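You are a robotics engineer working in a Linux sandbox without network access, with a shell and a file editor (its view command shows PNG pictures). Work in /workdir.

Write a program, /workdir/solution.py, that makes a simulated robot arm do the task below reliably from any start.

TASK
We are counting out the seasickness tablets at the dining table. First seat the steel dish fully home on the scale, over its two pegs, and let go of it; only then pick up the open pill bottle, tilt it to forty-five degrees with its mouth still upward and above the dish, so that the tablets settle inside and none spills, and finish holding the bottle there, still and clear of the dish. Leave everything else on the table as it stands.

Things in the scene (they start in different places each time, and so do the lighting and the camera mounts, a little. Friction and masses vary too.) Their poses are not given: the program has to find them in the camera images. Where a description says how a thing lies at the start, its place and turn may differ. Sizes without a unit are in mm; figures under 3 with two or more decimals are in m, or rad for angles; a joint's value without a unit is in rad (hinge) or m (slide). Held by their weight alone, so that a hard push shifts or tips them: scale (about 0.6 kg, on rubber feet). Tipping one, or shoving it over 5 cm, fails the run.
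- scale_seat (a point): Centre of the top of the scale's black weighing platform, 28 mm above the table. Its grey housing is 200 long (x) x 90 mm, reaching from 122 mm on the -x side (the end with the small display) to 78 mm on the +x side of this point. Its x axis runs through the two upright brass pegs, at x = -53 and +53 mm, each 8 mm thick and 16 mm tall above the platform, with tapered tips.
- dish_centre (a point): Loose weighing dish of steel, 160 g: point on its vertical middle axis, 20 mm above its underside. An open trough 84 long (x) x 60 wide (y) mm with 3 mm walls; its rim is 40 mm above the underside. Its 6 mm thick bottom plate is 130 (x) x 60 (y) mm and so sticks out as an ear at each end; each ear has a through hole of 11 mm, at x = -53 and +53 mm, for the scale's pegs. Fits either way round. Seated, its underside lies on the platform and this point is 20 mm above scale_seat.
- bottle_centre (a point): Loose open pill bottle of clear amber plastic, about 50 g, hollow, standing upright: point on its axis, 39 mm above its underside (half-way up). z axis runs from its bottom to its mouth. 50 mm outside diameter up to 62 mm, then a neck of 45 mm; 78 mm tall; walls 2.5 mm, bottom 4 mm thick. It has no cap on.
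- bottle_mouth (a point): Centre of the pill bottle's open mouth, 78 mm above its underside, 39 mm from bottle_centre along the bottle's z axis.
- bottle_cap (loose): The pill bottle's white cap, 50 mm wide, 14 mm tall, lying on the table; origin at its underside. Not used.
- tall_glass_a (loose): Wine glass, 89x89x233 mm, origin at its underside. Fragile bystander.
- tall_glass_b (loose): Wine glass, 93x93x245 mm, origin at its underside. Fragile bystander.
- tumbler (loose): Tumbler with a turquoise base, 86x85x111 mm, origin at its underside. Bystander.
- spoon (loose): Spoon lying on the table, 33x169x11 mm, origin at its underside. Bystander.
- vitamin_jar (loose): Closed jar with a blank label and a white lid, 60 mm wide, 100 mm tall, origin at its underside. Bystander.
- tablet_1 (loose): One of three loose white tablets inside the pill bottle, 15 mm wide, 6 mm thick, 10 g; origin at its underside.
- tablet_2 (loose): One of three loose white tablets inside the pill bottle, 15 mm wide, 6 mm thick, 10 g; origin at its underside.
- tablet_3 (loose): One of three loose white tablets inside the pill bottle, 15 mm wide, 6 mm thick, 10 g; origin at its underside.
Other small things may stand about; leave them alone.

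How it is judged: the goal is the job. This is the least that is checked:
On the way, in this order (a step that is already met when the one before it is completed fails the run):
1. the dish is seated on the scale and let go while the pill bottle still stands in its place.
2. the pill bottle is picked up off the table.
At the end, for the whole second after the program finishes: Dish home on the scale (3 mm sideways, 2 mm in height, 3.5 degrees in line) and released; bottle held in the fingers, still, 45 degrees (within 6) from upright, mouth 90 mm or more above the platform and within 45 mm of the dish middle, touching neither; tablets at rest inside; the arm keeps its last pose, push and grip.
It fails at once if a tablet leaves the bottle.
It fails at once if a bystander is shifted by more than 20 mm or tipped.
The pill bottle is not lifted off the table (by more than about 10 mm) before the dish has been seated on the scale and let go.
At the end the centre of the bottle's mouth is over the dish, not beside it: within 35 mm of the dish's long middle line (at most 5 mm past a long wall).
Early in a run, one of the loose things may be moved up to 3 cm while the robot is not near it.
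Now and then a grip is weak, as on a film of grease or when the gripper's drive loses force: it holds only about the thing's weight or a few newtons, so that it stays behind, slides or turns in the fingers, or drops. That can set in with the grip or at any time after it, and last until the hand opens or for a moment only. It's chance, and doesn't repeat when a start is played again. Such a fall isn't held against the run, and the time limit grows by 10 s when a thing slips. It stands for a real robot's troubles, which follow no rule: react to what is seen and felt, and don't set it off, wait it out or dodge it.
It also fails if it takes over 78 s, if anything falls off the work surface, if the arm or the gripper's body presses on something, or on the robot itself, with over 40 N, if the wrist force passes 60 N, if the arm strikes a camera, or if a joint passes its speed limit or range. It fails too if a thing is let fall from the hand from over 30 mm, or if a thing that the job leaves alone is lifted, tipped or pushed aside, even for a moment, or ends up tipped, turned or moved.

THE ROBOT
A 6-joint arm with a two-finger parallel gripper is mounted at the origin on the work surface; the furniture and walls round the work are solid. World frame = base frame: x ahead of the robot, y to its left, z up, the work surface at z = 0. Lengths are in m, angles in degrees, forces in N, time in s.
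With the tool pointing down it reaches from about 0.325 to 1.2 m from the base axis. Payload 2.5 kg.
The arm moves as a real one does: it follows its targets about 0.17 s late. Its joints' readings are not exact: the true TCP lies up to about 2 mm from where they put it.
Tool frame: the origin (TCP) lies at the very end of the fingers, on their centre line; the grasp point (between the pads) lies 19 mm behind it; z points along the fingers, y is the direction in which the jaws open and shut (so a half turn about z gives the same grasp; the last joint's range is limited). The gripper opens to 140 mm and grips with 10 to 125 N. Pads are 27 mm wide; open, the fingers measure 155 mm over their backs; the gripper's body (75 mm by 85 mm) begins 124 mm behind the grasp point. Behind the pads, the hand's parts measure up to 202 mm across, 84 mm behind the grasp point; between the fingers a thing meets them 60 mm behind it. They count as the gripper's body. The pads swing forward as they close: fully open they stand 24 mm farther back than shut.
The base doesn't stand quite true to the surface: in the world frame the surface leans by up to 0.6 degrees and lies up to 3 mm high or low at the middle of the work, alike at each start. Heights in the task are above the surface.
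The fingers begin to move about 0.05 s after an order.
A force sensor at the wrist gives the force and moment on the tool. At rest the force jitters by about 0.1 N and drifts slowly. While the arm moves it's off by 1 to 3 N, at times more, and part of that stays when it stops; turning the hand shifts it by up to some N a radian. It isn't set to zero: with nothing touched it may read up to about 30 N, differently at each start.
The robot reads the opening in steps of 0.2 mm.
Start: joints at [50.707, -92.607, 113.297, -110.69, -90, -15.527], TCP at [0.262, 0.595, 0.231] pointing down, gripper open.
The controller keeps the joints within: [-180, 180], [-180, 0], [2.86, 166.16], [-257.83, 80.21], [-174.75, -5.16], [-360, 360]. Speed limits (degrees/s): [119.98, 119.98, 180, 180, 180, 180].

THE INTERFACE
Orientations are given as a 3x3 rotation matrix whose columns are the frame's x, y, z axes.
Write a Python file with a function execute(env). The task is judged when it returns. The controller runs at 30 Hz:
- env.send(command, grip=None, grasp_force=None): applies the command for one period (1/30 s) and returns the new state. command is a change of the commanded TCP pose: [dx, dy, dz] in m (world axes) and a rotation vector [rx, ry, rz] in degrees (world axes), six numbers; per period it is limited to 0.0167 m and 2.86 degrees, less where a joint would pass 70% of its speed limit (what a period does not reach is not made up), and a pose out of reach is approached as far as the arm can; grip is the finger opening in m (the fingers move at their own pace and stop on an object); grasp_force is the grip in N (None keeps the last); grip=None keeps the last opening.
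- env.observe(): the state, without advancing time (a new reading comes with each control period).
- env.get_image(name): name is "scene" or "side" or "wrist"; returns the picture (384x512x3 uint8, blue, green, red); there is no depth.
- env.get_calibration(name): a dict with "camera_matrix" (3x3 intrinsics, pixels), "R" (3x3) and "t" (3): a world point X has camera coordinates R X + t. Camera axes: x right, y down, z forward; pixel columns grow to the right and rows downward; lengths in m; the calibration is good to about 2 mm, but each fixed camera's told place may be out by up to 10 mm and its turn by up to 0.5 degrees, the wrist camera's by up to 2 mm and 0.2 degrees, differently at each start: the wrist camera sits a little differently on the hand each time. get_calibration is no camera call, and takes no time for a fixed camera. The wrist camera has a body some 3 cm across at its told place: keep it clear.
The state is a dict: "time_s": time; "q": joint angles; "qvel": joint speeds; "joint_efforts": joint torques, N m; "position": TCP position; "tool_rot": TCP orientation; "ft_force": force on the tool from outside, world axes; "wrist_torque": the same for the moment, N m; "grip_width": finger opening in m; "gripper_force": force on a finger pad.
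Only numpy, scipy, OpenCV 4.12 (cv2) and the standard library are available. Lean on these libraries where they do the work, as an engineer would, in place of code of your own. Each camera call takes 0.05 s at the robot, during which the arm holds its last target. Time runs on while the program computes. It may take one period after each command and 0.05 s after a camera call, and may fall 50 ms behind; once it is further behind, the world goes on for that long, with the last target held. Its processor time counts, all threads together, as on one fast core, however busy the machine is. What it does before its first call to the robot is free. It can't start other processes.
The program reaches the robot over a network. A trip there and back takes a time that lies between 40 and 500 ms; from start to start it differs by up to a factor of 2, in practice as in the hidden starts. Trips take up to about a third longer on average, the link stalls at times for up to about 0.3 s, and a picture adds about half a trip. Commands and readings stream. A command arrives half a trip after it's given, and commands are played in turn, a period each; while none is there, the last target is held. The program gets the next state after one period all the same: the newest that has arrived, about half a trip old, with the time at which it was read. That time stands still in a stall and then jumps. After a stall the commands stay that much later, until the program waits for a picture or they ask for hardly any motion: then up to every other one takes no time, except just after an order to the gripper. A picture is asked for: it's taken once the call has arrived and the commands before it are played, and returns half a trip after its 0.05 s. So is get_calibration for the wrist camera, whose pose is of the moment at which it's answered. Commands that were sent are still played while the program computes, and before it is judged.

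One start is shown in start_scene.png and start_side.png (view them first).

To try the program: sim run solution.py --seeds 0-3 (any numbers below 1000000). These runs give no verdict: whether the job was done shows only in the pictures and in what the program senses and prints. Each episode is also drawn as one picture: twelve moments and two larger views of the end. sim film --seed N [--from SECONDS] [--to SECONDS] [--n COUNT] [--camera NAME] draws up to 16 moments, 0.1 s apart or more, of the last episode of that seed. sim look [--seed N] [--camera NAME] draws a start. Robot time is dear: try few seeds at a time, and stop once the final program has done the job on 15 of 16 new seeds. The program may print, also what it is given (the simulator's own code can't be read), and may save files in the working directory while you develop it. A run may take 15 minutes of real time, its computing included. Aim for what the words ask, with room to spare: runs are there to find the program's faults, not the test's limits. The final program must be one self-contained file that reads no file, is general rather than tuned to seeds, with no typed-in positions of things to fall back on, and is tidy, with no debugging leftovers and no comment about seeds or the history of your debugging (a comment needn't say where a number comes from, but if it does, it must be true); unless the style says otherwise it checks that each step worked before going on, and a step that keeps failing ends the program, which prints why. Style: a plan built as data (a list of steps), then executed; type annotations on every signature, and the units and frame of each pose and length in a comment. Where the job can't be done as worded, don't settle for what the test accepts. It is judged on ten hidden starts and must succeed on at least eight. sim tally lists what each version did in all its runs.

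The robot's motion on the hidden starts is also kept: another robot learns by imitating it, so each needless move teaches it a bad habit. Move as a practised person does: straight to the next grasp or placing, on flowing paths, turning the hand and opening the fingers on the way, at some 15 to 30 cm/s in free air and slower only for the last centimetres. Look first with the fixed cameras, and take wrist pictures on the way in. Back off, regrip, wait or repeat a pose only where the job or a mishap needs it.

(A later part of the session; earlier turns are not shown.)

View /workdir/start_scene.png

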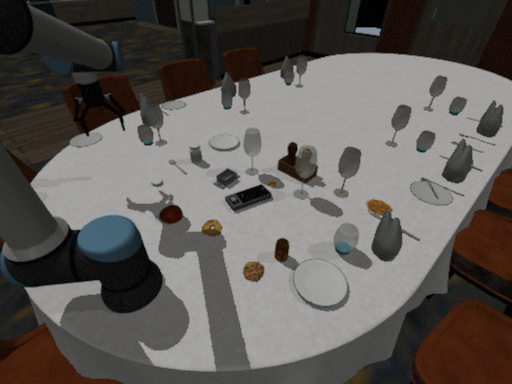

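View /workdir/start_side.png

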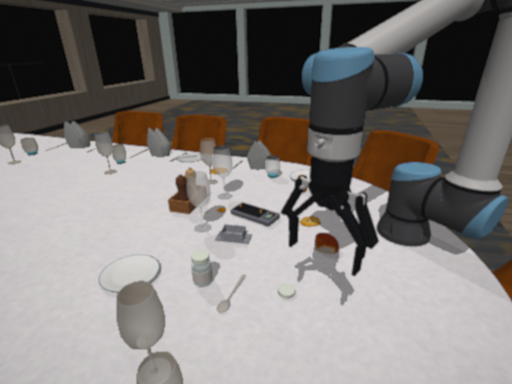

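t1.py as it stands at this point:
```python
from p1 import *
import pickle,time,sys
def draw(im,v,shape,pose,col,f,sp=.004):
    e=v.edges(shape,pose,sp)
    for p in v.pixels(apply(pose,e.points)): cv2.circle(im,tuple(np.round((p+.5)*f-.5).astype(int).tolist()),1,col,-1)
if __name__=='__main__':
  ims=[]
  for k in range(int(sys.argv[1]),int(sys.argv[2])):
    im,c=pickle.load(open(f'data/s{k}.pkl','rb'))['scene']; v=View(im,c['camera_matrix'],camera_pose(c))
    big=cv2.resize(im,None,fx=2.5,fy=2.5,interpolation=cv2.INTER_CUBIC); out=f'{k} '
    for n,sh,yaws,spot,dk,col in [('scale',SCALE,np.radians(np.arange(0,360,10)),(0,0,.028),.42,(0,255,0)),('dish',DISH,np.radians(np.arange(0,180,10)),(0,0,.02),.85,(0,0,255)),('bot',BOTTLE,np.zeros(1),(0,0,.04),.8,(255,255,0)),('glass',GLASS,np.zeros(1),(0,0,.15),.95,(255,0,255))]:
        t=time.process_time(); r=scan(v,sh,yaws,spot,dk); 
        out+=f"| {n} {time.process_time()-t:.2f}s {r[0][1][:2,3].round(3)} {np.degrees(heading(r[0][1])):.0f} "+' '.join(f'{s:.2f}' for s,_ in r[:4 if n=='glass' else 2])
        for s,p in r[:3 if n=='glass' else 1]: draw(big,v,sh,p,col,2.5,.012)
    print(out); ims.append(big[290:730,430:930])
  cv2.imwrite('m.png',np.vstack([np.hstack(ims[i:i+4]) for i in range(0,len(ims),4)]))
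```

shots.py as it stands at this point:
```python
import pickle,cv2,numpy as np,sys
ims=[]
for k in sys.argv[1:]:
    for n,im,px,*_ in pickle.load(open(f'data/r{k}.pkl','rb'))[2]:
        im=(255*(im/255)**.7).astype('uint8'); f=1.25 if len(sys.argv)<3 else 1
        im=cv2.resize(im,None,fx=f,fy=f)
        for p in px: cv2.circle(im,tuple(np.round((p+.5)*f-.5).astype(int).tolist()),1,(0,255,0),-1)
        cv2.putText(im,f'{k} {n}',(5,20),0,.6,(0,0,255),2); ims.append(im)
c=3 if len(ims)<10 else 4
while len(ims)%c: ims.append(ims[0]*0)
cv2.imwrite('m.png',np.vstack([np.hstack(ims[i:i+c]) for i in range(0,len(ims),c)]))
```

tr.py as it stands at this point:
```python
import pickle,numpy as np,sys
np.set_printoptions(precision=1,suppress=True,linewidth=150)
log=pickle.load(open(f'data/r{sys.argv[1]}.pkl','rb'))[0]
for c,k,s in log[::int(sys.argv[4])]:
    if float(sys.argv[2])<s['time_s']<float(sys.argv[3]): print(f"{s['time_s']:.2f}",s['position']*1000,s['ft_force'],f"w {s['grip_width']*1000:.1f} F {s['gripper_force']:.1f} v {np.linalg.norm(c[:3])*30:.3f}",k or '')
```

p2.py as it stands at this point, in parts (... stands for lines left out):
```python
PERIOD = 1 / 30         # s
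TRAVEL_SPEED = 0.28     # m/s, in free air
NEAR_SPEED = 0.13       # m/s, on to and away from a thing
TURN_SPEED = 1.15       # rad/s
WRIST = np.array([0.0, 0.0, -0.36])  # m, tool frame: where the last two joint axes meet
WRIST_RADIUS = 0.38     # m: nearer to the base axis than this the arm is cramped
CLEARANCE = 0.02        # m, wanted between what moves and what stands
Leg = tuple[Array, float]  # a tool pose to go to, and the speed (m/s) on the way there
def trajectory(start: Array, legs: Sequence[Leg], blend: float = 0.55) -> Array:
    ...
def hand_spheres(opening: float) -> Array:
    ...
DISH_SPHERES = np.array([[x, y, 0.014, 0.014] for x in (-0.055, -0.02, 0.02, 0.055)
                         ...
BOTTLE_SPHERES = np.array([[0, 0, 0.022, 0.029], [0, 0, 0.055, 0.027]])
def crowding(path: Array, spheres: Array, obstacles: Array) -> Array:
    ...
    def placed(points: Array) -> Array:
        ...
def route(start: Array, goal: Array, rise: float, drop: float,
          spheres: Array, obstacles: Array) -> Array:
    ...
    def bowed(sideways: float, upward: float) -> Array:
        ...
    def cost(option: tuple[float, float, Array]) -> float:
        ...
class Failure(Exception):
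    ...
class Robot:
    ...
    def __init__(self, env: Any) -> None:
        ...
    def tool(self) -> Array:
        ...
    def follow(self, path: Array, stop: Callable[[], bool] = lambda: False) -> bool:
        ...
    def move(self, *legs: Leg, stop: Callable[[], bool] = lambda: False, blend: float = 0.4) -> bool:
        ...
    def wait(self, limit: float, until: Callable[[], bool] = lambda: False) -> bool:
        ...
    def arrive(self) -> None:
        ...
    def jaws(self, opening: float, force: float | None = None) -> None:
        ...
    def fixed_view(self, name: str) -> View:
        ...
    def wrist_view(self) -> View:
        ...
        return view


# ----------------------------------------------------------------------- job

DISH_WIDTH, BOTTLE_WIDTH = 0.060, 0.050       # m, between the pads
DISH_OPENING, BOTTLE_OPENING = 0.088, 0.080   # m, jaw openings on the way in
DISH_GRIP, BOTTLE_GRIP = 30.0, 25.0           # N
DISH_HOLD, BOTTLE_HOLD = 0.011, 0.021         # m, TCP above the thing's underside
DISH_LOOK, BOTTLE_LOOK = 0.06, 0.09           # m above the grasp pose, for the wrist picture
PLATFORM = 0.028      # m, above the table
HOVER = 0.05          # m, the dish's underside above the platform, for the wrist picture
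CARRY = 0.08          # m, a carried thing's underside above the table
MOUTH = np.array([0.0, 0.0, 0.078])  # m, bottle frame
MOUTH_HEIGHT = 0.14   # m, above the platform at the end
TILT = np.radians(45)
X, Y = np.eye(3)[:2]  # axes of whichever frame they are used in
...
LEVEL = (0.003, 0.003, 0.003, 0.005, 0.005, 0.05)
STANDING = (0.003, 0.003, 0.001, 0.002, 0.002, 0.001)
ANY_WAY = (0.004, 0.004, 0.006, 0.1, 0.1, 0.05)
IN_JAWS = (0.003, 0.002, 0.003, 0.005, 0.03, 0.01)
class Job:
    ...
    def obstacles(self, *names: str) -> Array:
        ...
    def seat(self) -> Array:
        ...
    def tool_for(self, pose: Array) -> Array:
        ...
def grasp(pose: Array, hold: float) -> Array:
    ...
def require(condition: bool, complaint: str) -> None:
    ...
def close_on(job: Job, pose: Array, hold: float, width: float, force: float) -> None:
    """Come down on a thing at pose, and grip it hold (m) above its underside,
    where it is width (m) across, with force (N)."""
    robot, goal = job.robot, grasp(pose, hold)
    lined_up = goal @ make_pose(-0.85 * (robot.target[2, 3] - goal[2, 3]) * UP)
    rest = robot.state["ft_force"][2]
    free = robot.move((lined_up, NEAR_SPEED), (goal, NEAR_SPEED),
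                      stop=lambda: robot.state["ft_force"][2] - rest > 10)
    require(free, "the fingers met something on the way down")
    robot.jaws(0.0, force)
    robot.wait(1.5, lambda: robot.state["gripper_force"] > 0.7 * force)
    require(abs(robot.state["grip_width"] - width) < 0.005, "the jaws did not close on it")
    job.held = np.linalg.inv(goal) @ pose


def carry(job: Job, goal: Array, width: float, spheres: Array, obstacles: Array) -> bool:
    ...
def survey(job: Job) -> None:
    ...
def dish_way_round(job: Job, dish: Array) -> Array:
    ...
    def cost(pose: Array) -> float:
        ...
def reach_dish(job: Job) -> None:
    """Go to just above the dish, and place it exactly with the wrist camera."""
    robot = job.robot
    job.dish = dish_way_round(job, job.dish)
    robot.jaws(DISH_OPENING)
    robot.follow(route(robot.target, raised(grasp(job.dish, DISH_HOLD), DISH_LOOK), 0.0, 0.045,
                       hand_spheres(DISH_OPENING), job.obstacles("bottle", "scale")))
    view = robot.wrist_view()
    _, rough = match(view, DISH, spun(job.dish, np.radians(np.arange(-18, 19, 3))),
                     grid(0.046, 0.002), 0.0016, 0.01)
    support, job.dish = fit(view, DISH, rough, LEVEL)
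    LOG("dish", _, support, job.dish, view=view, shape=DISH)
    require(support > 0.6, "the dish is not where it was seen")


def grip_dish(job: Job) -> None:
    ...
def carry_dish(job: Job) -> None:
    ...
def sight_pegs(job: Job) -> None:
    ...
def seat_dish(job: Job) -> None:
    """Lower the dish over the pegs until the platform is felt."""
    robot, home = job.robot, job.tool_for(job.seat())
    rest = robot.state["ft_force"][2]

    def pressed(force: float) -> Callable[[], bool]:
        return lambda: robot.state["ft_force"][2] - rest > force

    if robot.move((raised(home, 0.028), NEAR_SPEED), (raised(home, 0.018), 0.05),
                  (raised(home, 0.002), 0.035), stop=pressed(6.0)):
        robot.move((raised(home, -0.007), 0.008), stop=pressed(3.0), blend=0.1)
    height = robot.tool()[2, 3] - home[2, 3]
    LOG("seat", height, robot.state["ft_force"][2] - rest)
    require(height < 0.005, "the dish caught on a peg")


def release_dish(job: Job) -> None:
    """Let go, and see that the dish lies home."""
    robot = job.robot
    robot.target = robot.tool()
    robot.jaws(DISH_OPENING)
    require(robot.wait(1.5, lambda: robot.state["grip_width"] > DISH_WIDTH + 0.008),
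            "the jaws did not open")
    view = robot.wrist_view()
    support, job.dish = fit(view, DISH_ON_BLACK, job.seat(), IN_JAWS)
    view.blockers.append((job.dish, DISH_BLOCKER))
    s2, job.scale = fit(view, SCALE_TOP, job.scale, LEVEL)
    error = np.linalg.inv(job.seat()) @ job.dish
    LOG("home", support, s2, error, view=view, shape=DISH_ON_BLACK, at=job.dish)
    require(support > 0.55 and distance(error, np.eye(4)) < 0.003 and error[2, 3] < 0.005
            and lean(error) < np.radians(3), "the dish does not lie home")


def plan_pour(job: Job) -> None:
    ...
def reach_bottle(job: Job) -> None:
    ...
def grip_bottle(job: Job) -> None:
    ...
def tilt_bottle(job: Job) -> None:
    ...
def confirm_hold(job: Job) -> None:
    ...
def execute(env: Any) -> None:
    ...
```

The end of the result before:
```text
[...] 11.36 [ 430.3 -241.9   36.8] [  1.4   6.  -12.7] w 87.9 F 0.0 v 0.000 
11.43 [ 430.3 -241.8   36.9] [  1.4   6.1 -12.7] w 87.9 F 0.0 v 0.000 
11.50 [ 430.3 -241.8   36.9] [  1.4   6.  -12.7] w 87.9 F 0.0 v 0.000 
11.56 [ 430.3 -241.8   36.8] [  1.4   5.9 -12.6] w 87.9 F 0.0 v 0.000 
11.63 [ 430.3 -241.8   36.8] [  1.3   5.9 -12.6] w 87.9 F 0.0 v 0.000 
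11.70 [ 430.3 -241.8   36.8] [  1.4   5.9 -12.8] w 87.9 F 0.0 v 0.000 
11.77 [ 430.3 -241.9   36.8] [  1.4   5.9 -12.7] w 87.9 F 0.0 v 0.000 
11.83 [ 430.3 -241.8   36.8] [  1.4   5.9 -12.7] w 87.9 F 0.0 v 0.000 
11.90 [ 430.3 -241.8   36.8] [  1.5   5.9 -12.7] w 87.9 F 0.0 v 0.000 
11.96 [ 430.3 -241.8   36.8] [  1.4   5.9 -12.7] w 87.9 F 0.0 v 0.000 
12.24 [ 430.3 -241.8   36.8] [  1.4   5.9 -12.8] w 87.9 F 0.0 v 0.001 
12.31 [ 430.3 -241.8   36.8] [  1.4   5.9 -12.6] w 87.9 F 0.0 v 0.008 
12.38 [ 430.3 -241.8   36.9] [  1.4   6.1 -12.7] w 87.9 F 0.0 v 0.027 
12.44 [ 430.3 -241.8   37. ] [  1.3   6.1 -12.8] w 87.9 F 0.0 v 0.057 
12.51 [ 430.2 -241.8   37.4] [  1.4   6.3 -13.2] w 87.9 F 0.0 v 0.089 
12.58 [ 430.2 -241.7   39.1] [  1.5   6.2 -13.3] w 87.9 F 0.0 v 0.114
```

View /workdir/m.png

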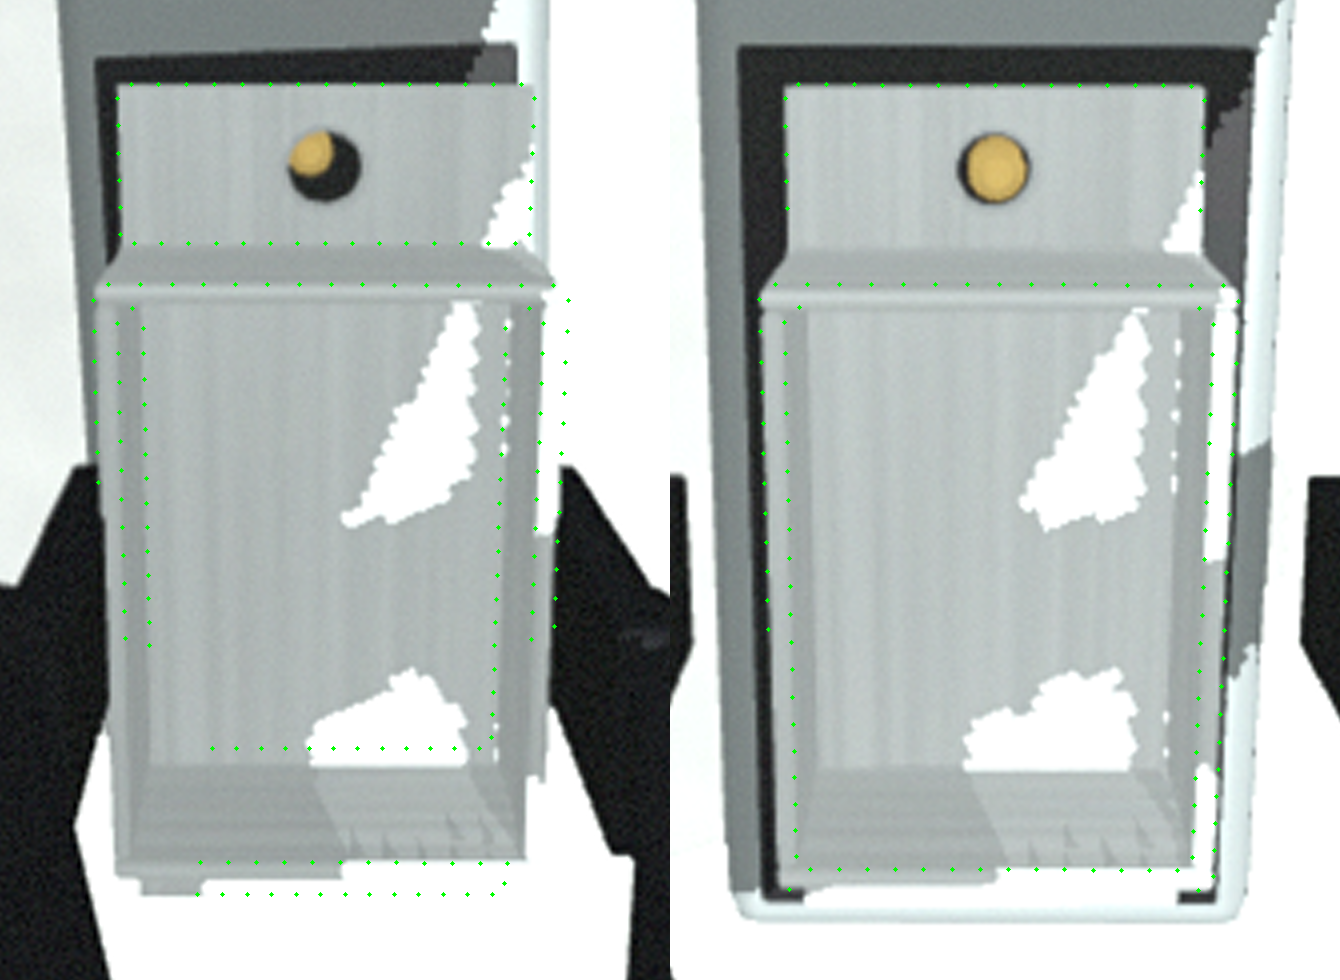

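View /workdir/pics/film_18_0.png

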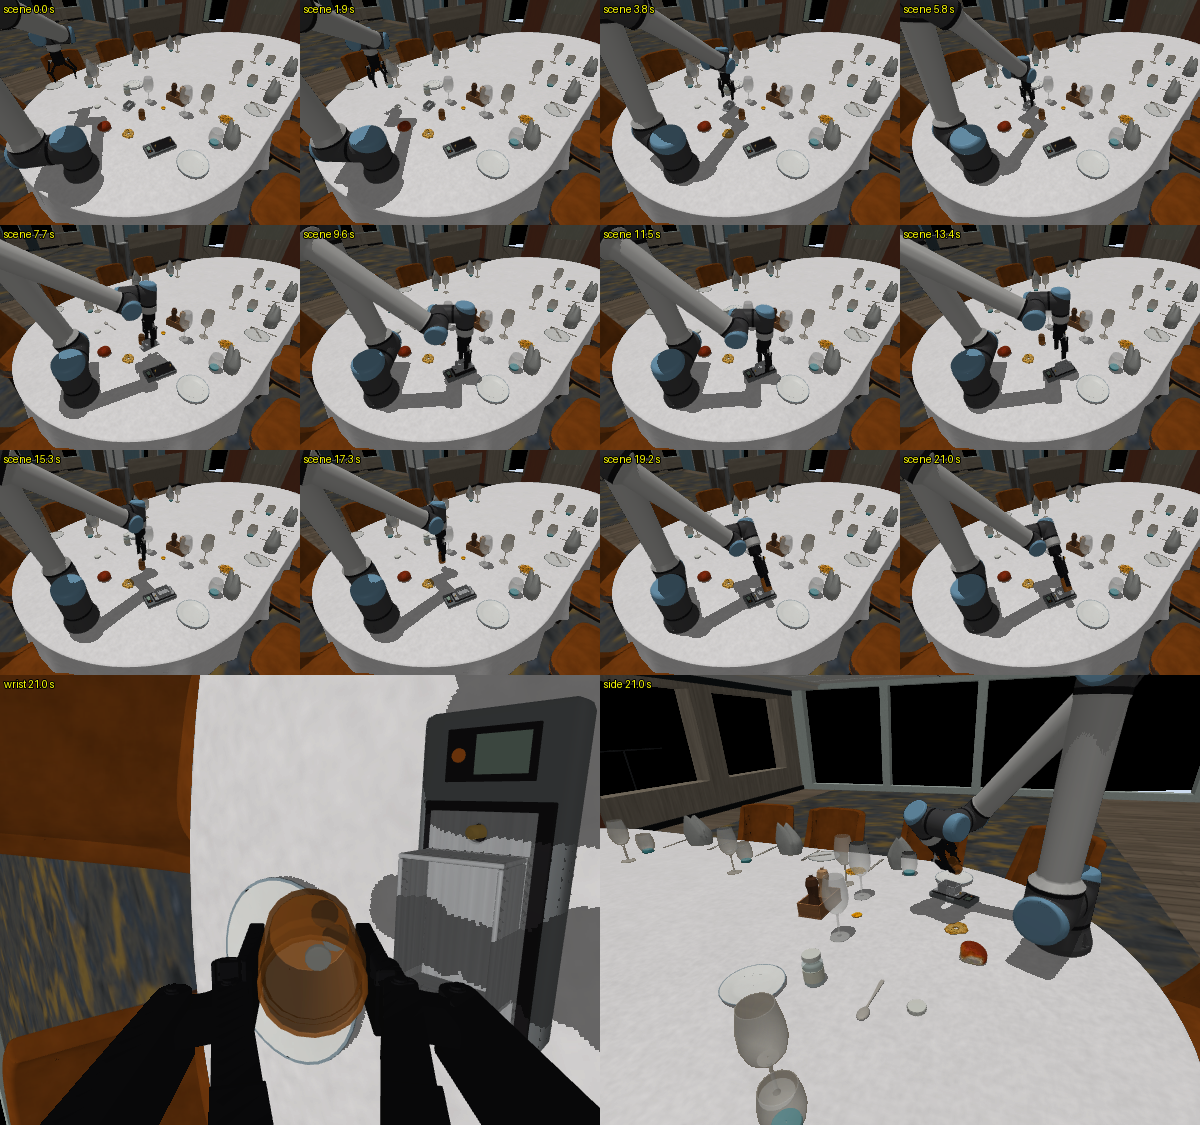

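```bash
cd /workdir; cat > t5.py <<'E'
from t1 import *
np.set_printoptions(precision=2,suppress=True,linewidth=150)
log,pics=pickle.load(open('data/hover.pkl','rb'))
P=lambda x,y,a:make_pose([x,y,0],turn(np.radians(a)*UP))
for i in (1,2,3):
    im,c,s,_=pics[i]; v=View(im,c['camera_matrix'],camera_pose(c))
    sc,p=match(v,DISH,spun(P(.573,.258,196),np.radians([0])),grid(.04,.002),.0016,.008)
    q=fit(v,DISH,p,[.003,.003,.002,.0005,.0005,.05])[1]; print('eye',apply(np.linalg.inv(q),v.eye)*1000,q[2,3])
    for x0,x1,y0,y1,z in DISH_LINES[1:]/1000:
        o=np.arange(-.0025,.00251,.00005)*(1.6 if z<.01 else .7); res=[]
        for ax,val,lo,hi in((0,x0,y0,y1),(0,x1,y0,y1),(1,y0,x0,x1),(1,y1,x0,x1)):
            pts=np.zeros((30,len(o),3)); pts[...,2]=z; pts[...,ax]=val+o; pts[...,1-ax]=np.linspace(lo+.003,hi-.003,30)[:,None]
            pr=v.read(v.grey,apply(q,pts)).mean(0); gr=np.abs(np.gradient(pr)); gr=np.clip(gr-.6*gr.max(),0,None); res.append(1000*(val+(gr*o).sum()/gr.sum()))
        print('   ',z,np.round(res,2))
E
python3 t5.py
```

```text
eye [ 72.14  -8.96 354.19] -0.00039295765675049707
    0.006 [-65.05  65.6  -31.43  31.36]
    0.006 [-38.8   39.41 -32.22  30.22]
    0.006 [-38.8   38.59 -29.25  27.34]
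    0.04 [-40.86  41.84 -29.95  29.89]
    0.04 [-38.94  39.5  -27.4   27.16]
eye [ 84.61   1.04 294.48] -0.0006699807188063436
    0.006 [-65.03  65.82 -32.13  31.62]
    0.006 [-38.96  43.43 -32.45  29.43]
    0.006 [-38.98  36.29 -30.36  27.35]
    0.04 [-40.79  42.   -29.83  29.96]
    0.04 [-38.88  40.06 -27.07  27.15]
eye [162.74 168.66 373.98] -0.0001759742236362894
    0.006 [-65.19  66.36 -28.53  31.8 ]
    0.006 [-39.41  43.38 -29.11  31.74]
    0.006 [-39.42  42.81 -28.12  28.75]
    0.04 [-43.6   42.05 -30.69  29.94]
    0.04 [-38.99  39.6  -27.62  27.8 ]
```

```bash
cd /workdir; python3 - <<'E'
s=open('p2.py').read()
s=s.replace("    robot.target = robot.tool()\n    robot.jaws(DISH_OPENING)","    robot.jaws(DISH_OPENING)")
s=s.replace("""    height = robot.tool()[2, 3] - home[2, 3]
""","""    robot.yield_to_contact()
    height = robot.tool()[2, 3] - home[2, 3]
""")
s=s.replace('''    def jaws(''','''    def yield_to_contact(self) -> None:
        """Take the target back to the height at which the arm was stopped."""
        lag = self.tool()[2, 3] - self.target[2, 3]
        self.move((raised(self.target, lag), TRAVEL_SPEED), blend=0.1)

    def jaws(''')
s=s.replace("DISH_GRIP, BOTTLE_GRIP = 30.0, 25.0","DISH_GRIP, BOTTLE_GRIP = 25.0, 25.0")
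s=s.replace("    robot.jaws(0.0, force)","    robot.wait(0.1)\n    robot.jaws(0.0, force)")
open('p2.py','w').write(s)
E
cat p1.py p2.py devtail.py > dev.py; sim run dev.py --seeds 1-6 | grep -v -E "^    (survey|reach_|grip_|carry_|sight_|seat_|release_|tilt_)[a-z]* [0-9.]+$"
```

```text
seed 1: ran (21.92 s, 1.17 s of it while the program computed)
  peaks (forces smoothed over 0.04 s; joint_speed as a share of its limit): {'wrist_N': 8.4, 'joint_speed': 0.39}
  printed:
    dish 0.5338 0.9065 [ 624.7 -166.9   -0.9] r[-1.000e-01  0.000e+00 -1.764e+02]
    held 0.3673 0.5825 [ -0.7  -0.9 -24. ] r[ 0.  -3.4  0.3]
    scale 0.8038 0.9299 [-1.6 -5.  -0.1] r[-0.   0.  -0.2]
    seat -0.006427 1.686
    home 0.9172 0.9656 [ 0.1 -1.3  0.2] r[-0.1  0.3 -0.1]
    bottle 0.7982 0.8942 [ 484.5 -103.    -0.7] r[  -0.     0.  -159.5]
    hold 0.9437 [-0.4  2.8 -1.2] r[-0.1  1.   0. ]
    confirm_hold 20.57
    saved r4
seed 2: ran (18.85 s, 0.82 s of it while the program computed)
  peaks (forces smoothed over 0.04 s; joint_speed as a share of its limit): {'wrist_N': 28.28, 'joint_speed': 0.42}
  printed:
    dish 0.4945 0.8882 [543.7 242.1  -1.3] r[ 0.000e+00 -1.000e-01  1.494e+02]
    held 0.592 0.7882 [-0.3  1.  -1.4] r[-0.   0.3 -0.2]
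    scale 0.8561 0.978 [ 7.2 19.6 -0.7] r[ 0.  0. -1.]
    seat -0.00206 14.6
    home 0.8514 0.9565 [-1.3  0.6 -1.4] r[ 0.  -0.  -0.2]
    bottle 0.8425 0.7196 [ 5.682e+02 -2.530e+02 -5.000e-01] r[ -0.    0.  161.3]
    hold 0.9296 [-0.9  0.5 -0.6] r[-0.1  1.6  0. ]
    confirm_hold 17.48
    saved r2
seed 3: ran (21.96 s, 1.23 s of it while the program computed)
  peaks (forces smoothed over 0.04 s; joint_speed as a share of its limit): {'wrist_N': 14.29, 'joint_speed': 0.38}
  printed:
    dish 0.4734 0.8973 [ 619.7 -236.7   -0.8] r[ -0.    0.  174.6]
    held 0.2592 0.7171 [ 0.3  1.4 -1.7] r[-0.1 -0.3 -0.1]
    scale 0.7999 0.9855 [5.9 0.5 1.3] r[-0.   0.   0.8]
    seat -0.002854 12.23
    home 0.7754 1 [-0.3 -0.2 -0.7] r[ 0.1 -0.7 -0.3]
    bottle 0.8525 1 [ 6.023e+02  1.730e+01 -1.000e-01] r[  -0.     0.  -176.1]
    hold 0.8904 [-0.2  1.2 -0.5] r[-0.1  1.3  0. ]
    confirm_hold 20.58
    saved r3
seed 4: ran (18.82 s, 0.78 s of it while the program computed)
  peaks (forces smoothed over 0.04 s; joint_speed as a share of its limit): {'wrist_N': 19.48, 'joint_speed': 0.38}
  printed:
    dish 0.6041 0.9388 [656.4 211.4  -1.9] r[-1.000e-01 -1.000e-01  1.528e+02]
    held 0.4415 0.8225 [-0.2  1.4 -0.9] r[-0.   0.2 -0.1]
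    scale 0.8348 1 [ 7.3 -2.5 -0.3] r[-0.  -0.  -1.1]
    seat -0.002672 18.33
    home 0.8797 0.9758 [-1.1  0.2 -1.3] r[ 0.   0.  -0.2]
    bottle 0.8223 0.7547 [ 548.  -144.6   -0.7] r[  0.   0. 161.]
    hold 1 [-1.   1.2 -1.2] r[-0.1  1.5  0. ]
    confirm_hold 17.43
    saved r1
seed 5: ran (19.49 s, 0.89 s of it while the program computed)
  peaks (forces smoothed over 0.04 s; joint_speed as a share of its limit): {'wrist_N': 21.73, 'joint_speed': 0.37}
  printed:
    dish 0.615 0.8702 [628.6  41.9  -1.8] r[ -0.   -0.  151.5]
    held 0.631 0.7765 [ 0.1  0.9 -0.5] r[-0.1 -0.1 -0.2]
    scale 0.8369 0.9889 [-0.1 -2.1 -1.1] r[ 0.  -0.  -0.7]
    seat -0.001517 20.58
    home 0.8443 0.9807 [-1.2  0.1 -0.8] r[0.  0.2 0.1]
    bottle 0.8371 0.7619 [ 5.469e+02  2.012e+02 -5.000e-01] r[  0.    0.  170.5]
    hold 0.9143 [-1.   0.7 -1.1] r[-0.1  1.3  0. ]
    confirm_hold 18.13
    saved r5
seed 6: ran (20.31 s, 0.88 s of it while the program computed)
  peaks (forces smoothed over 0.04 s; joint_speed as a share of its limit): {'wrist_N': 8.57, 'joint_speed': 0.46}
  printed:
    dish 0.5538 0.8881 [5.212e+02 3.100e+00 1.000e-01] r[-1.000e-01  1.000e-01 -1.777e+02]
    held 0.5484 0.6848 [ 1.1  0.9 -1.8] r[-0.  -4.5 -0.3]
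    scale 0.8722 1 [ -4.1 -13.1   0.3] r[-0.   0.   0.6]
    seat 0.002621 7.438
    home 0.8315 1 [-0.6  0.2  0.6] r[0.  0.2 0.1]
    bottle 0.8537 1 [ 5.208e+02  2.275e+02 -5.000e-01] r[ -0.    0.  174.8]
    hold 0.9028 [-0.   0.6  0.6] r[-0.   1.1  0. ]
    confirm_hold 18.94
    saved r6
seed 1 drawn, picture: /workdir/pics/film_24_1.png
seed 2 drawn, picture: /workdir/pics/film_24_2.png
seed 3 drawn, picture: /workdir/pics/film_24_3.png
seed 4 drawn, picture: /workdir/pics/film_24_4.png
seed 5 drawn, picture: /workdir/pics/film_24_5.png
seed 6 drawn, picture: /workdir/pics/film_24_6.png
6 run
```

```bash
cd /workdir; python3 shots.py 4 6 3 2; python3 tr.py 4 5.5 13 3
```

View /workdir/m.png

```text
5.55 [ 627. -165.   71.] [ 1.  -4.7 -3.2] w 87.9 F 0.0 v 0.001 
5.66 [ 627. -165.   71.] [ 0.9 -4.7 -3.1] w 87.9 F 0.0 v 0.033 
5.76 [ 627.  -165.1   70.6] [ 0.9 -4.5 -2.9] w 87.9 F 0.0 v 0.094 
5.86 [ 626.6 -165.6   67.7] [ 1.1 -4.8 -2.3] w 87.9 F 0.0 v 0.127 
5.96 [ 625.8 -166.4   60.5] [ 0.3 -4.9 -3.2] w 87.9 F 0.0 v 0.130 
6.06 [ 625.2 -166.8   49.6] [ 1.2 -5.3 -2.2] w 87.9 F 0.0 v 0.124 
6.16 [ 625.  -167.    37.4] [ 1.6 -4.4 -3.7] w 87.9 F 0.0 v 0.080 
6.26 [ 624.8 -167.    25.5] [ 1.1 -4.2 -3. ] w 87.9 F 0.0 v 0.021 
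6.36 [ 624.6 -166.9   16.7] [ 0.7 -4.4 -4.3] w 87.9 F 0.0 v 0.000 
6.46 [ 624.5 -166.8   12.3] [ 0.9 -4.7 -3.9] w 87.9 F 0.0 v 0.000 
6.56 [ 624.6 -166.9   10.8] [ 1.1 -4.6 -3.4] w 87.0 F 0.0 v 0.000 
6.66 [ 624.7 -166.9   10.4] [ 2.6  7.6 -1.5] w 63.7 F 1.5 v 0.000 
6.76 [ 624.9 -167.1   10.5] [-0.2 -4.5  2.8] w 59.1 F 26.8 v 0.003 
6.86 [ 624.9 -167.2   10.5] [ 0.3 -4.6  0.9] w 59.1 F 26.7 v 0.027 
6.96 [ 624.6 -166.9   10.7] [ 0.6 -4.4 -5.5] w 59.1 F 26.1 v 0.073 
7.06 [ 624.4 -166.8   12.9] [ 1.  -4.8 -6.1] w 59.1 F 26.1 v 0.114 
7.16 [ 624.4 -166.8   18.8] [ 0.5 -3.7 -5.9] w 59.1 F 26.1 v 0.129 
7.26 [ 624.4 -166.8   28.4] [ 0.8 -5.3 -5.8] w 59.1 F 26.1 v 0.130 
7.35 [ 624.6 -166.9   39.1] [-0.1 -5.2 -5. ] w 59.1 F 26.1 v 0.128 
7.46 [ 624.6 -166.8   52.7] [ 1.4 -4.9 -4.2] w 59.1 F 26.1 v 0.118 
7.55 [ 624.6 -166.3   64.3] [ 0.5 -6.  -4.9] w 59.1 F 26.1 v 0.149 
7.66 [ 624.3 -162.3   76.6] [ 0.4 -6.9 -4.1] w 59.1 F 26.1 v 0.229 
7.75 [ 623.1 -152.7   84. ] [ 0.6 -7.5 -3.4] w 59.1 F 26.1 v 0.274 
7.86 [ 620.7 -132.6   88.6] [ 0.2 -5.2 -5.1] w 59.1 F 26.1 v 0.279 
7.96 [ 617.6 -108.2   90. ] [ 1.7 -3.9 -4.3] w 59.1 F 26.2 v 0.279 
8.06 [614.2 -81.6  90.3] [-0.2 -2.8 -5.2] w 59.1 F 26.2 v 0.279 
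8.16 [610.8 -54.2  90.4] [ 1.9 -5.3 -5.4] w 59.1 F 26.2 v 0.279 
8.26 [607.2 -26.7  90.3] [ 0.5 -4.9 -5.2] w 59.1 F 26.2 v 0.279 
8.35 [604.   -1.3  90.2] [ 0.  -4.4 -5.1] w 59.1 F 26.2 v 0.279 
8.46 [600.2  28.6  90.1] [ 1.3 -4.6 -5.9] w 59.1 F 26.2 v 0.279 
8.56 [596.7  56.2  90. ] [ 0.4 -3.9 -5.6] w 59.1 F 26.2 v 0.279 
8.66 [593.1  83.9  89.8] [-0.3 -4.3 -5.8] w 59.1 F 26.2 v 0.279 
8.76 [589.6 111.6  89.7] [ 1.9 -5.  -5.4] w 59.1 F 26.2 v 0.279 
8.86 [586.1 139.2  89.6] [ 0.7 -6.  -4.6] w 59.1 F 26.2 v 0.279 
8.96 [582.5 166.8  89.5] [ 0.1 -4.7 -5.1] w 59.1 F 26.2 v 0.279 
9.06 [579.  194.4  89.4] [ 2.1 -5.5 -6.1] w 59.1 F 26.2 v 0.279 
9.16 [575.4 222.1  89.3] [ 0.3 -4.3 -4.6] w 59.1 F 26.2 v 0.262 
9.26 [571.9 249.6  89.2] [ 1.2 -4.1 -4.7] w 59.1 F 26.2 v 0.191 
9.36 [568.6 275.2  89.1] [ 0.2 -4.5 -5. ] w 59.1 F 26.2 v 0.090 
9.46 [565.8 295.5  89. ] [-0.2 -2.3 -5.8] w 59.1 F 26.2 v 0.018 
9.56 [564.  307.8  88.9] [ 0.7 -2.7 -4.8] w 59.1 F 26.2 v 0.000 
9.66 [563.2 313.3  88.9] [ 0.4 -4.4 -5.1] w 59.1 F 26.2 v 0.000 
9.76 [562.9 315.2  88.8] [ 0.5 -4.4 -4.9] w 59.1 F 26.2 v 0.000 
10.04 [562.8 316.   88.8] [ 0.5 -4.8 -5.1] w 59.1 F 26.2 v 0.006 
10.15 [562.8 315.9  88.9] [ 0.7 -4.5 -5. ] w 59.1 F 26.2 v 0.031 
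10.25 [562.8 315.2  89. ] [ 1.2 -4.2 -4.8] w 59.1 F 26.1 v 0.038 
10.35 [562.3 313.1  88.7] [ 1.  -4.8 -4.5] w 59.1 F 26.1 v 0.044 
10.44 [561.6 310.9  87.1] [ 0.  -5.1 -4.1] w 59.1 F 26.2 v 0.041 
10.55 [561.1 309.5  83.5] [ 0.2 -5.3 -5.4] w 59.1 F 26.2 v 0.036 
10.65 [561.  309.   79.7] [ 0.6 -4.8 -5.3] w 59.1 F 26.2 v 0.035 
10.75 [561.  308.9  76.1] [ 0.5 -4.5 -5.4] w 59.1 F 26.2 v 0.034 
10.85 [561.  308.8  72.5] [ 0.1 -4.1 -4.7] w 59.1 F 26.2 v 0.023 
10.95 [560.9 308.9  69.2] [ 0.8 -4.3 -4.7] w 59.1 F 26.2 v 0.007 
11.05 [560.9 308.8  66.7] [ 0.2 -4.6 -5. ] w 59.1 F 26.2 v 0.000 
11.15 [560.9 308.8  65.3] [ 0.6 -4.6 -5.5] w 59.1 F 26.2 v 0.008 
11.25 [560.9 308.8  64.7] [ 0.6 -4.6 -4.9] w 59.1 F 26.2 v 0.008 
11.35 [560.9 308.8  64.1] [ 0.7 -4.4 -5.1] w 59.1 F 26.2 v 0.008 
11.45 [560.9 308.8  63.4] [ 0.6 -4.8 -5.1] w 59.1 F 26.2 v 0.008 
11.55 [560.9 308.8  62.6] [ 0.6 -4.8 -4.8] w 59.1 F 26.2 v 0.008 
11.65 [560.9 308.8  61.8] [ 0.5 -4.8 -5. ] w 59.1 F 26.2 v 0.008 
11.75 [560.9 308.8  61. ] [ 0.6 -4.7 -5. ] w 59.1 F 26.2 v 0.008 
11.85 [561.  308.8  60.2] [ 0.3 -4.8 -4.8] w 59.1 F 26.2 v 0.008 
11.94 [560.9 308.8  59.5] [ 0.6 -4.8 -5. ] w 59.1 F 26.2 v 0.008 
12.05 [560.9 308.8  58.6] [ 0.7 -4.8 -5. ] w 59.1 F 26.2 v 0.008 
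12.15 [561.  308.8  57.8] [ 0.6 -4.6 -5.1] w 59.1 F 26.2 v 0.008 
12.25 [561.  308.9  57. ] [ 0.6 -3.7 -4.3] w 59.1 F 26.2 v 0.002 
12.35 [561.  309.   56.4] [ 0.8 -3.  -3.4] w 59.1 F 26.3 v 0.009 
12.45 [561.  309.   56.4] [ 0.9 -3.8 -4. ] w 60.0 F 6.7 v 0.000 
12.55 [561.1 308.9  56.8] [ 0.5 -4.6 -2.7] w 83.4 F 0.0 v 0.000 
12.83 [561.1 308.8  57. ] [ 0.4 -4.6 -3.1] w 87.9 F 0.0 v 0.008 
12.93 [561.1 308.9  57.1] [ 0.6 -4.6 -3. ] w 87.9 F 0.0 v 0.041
```

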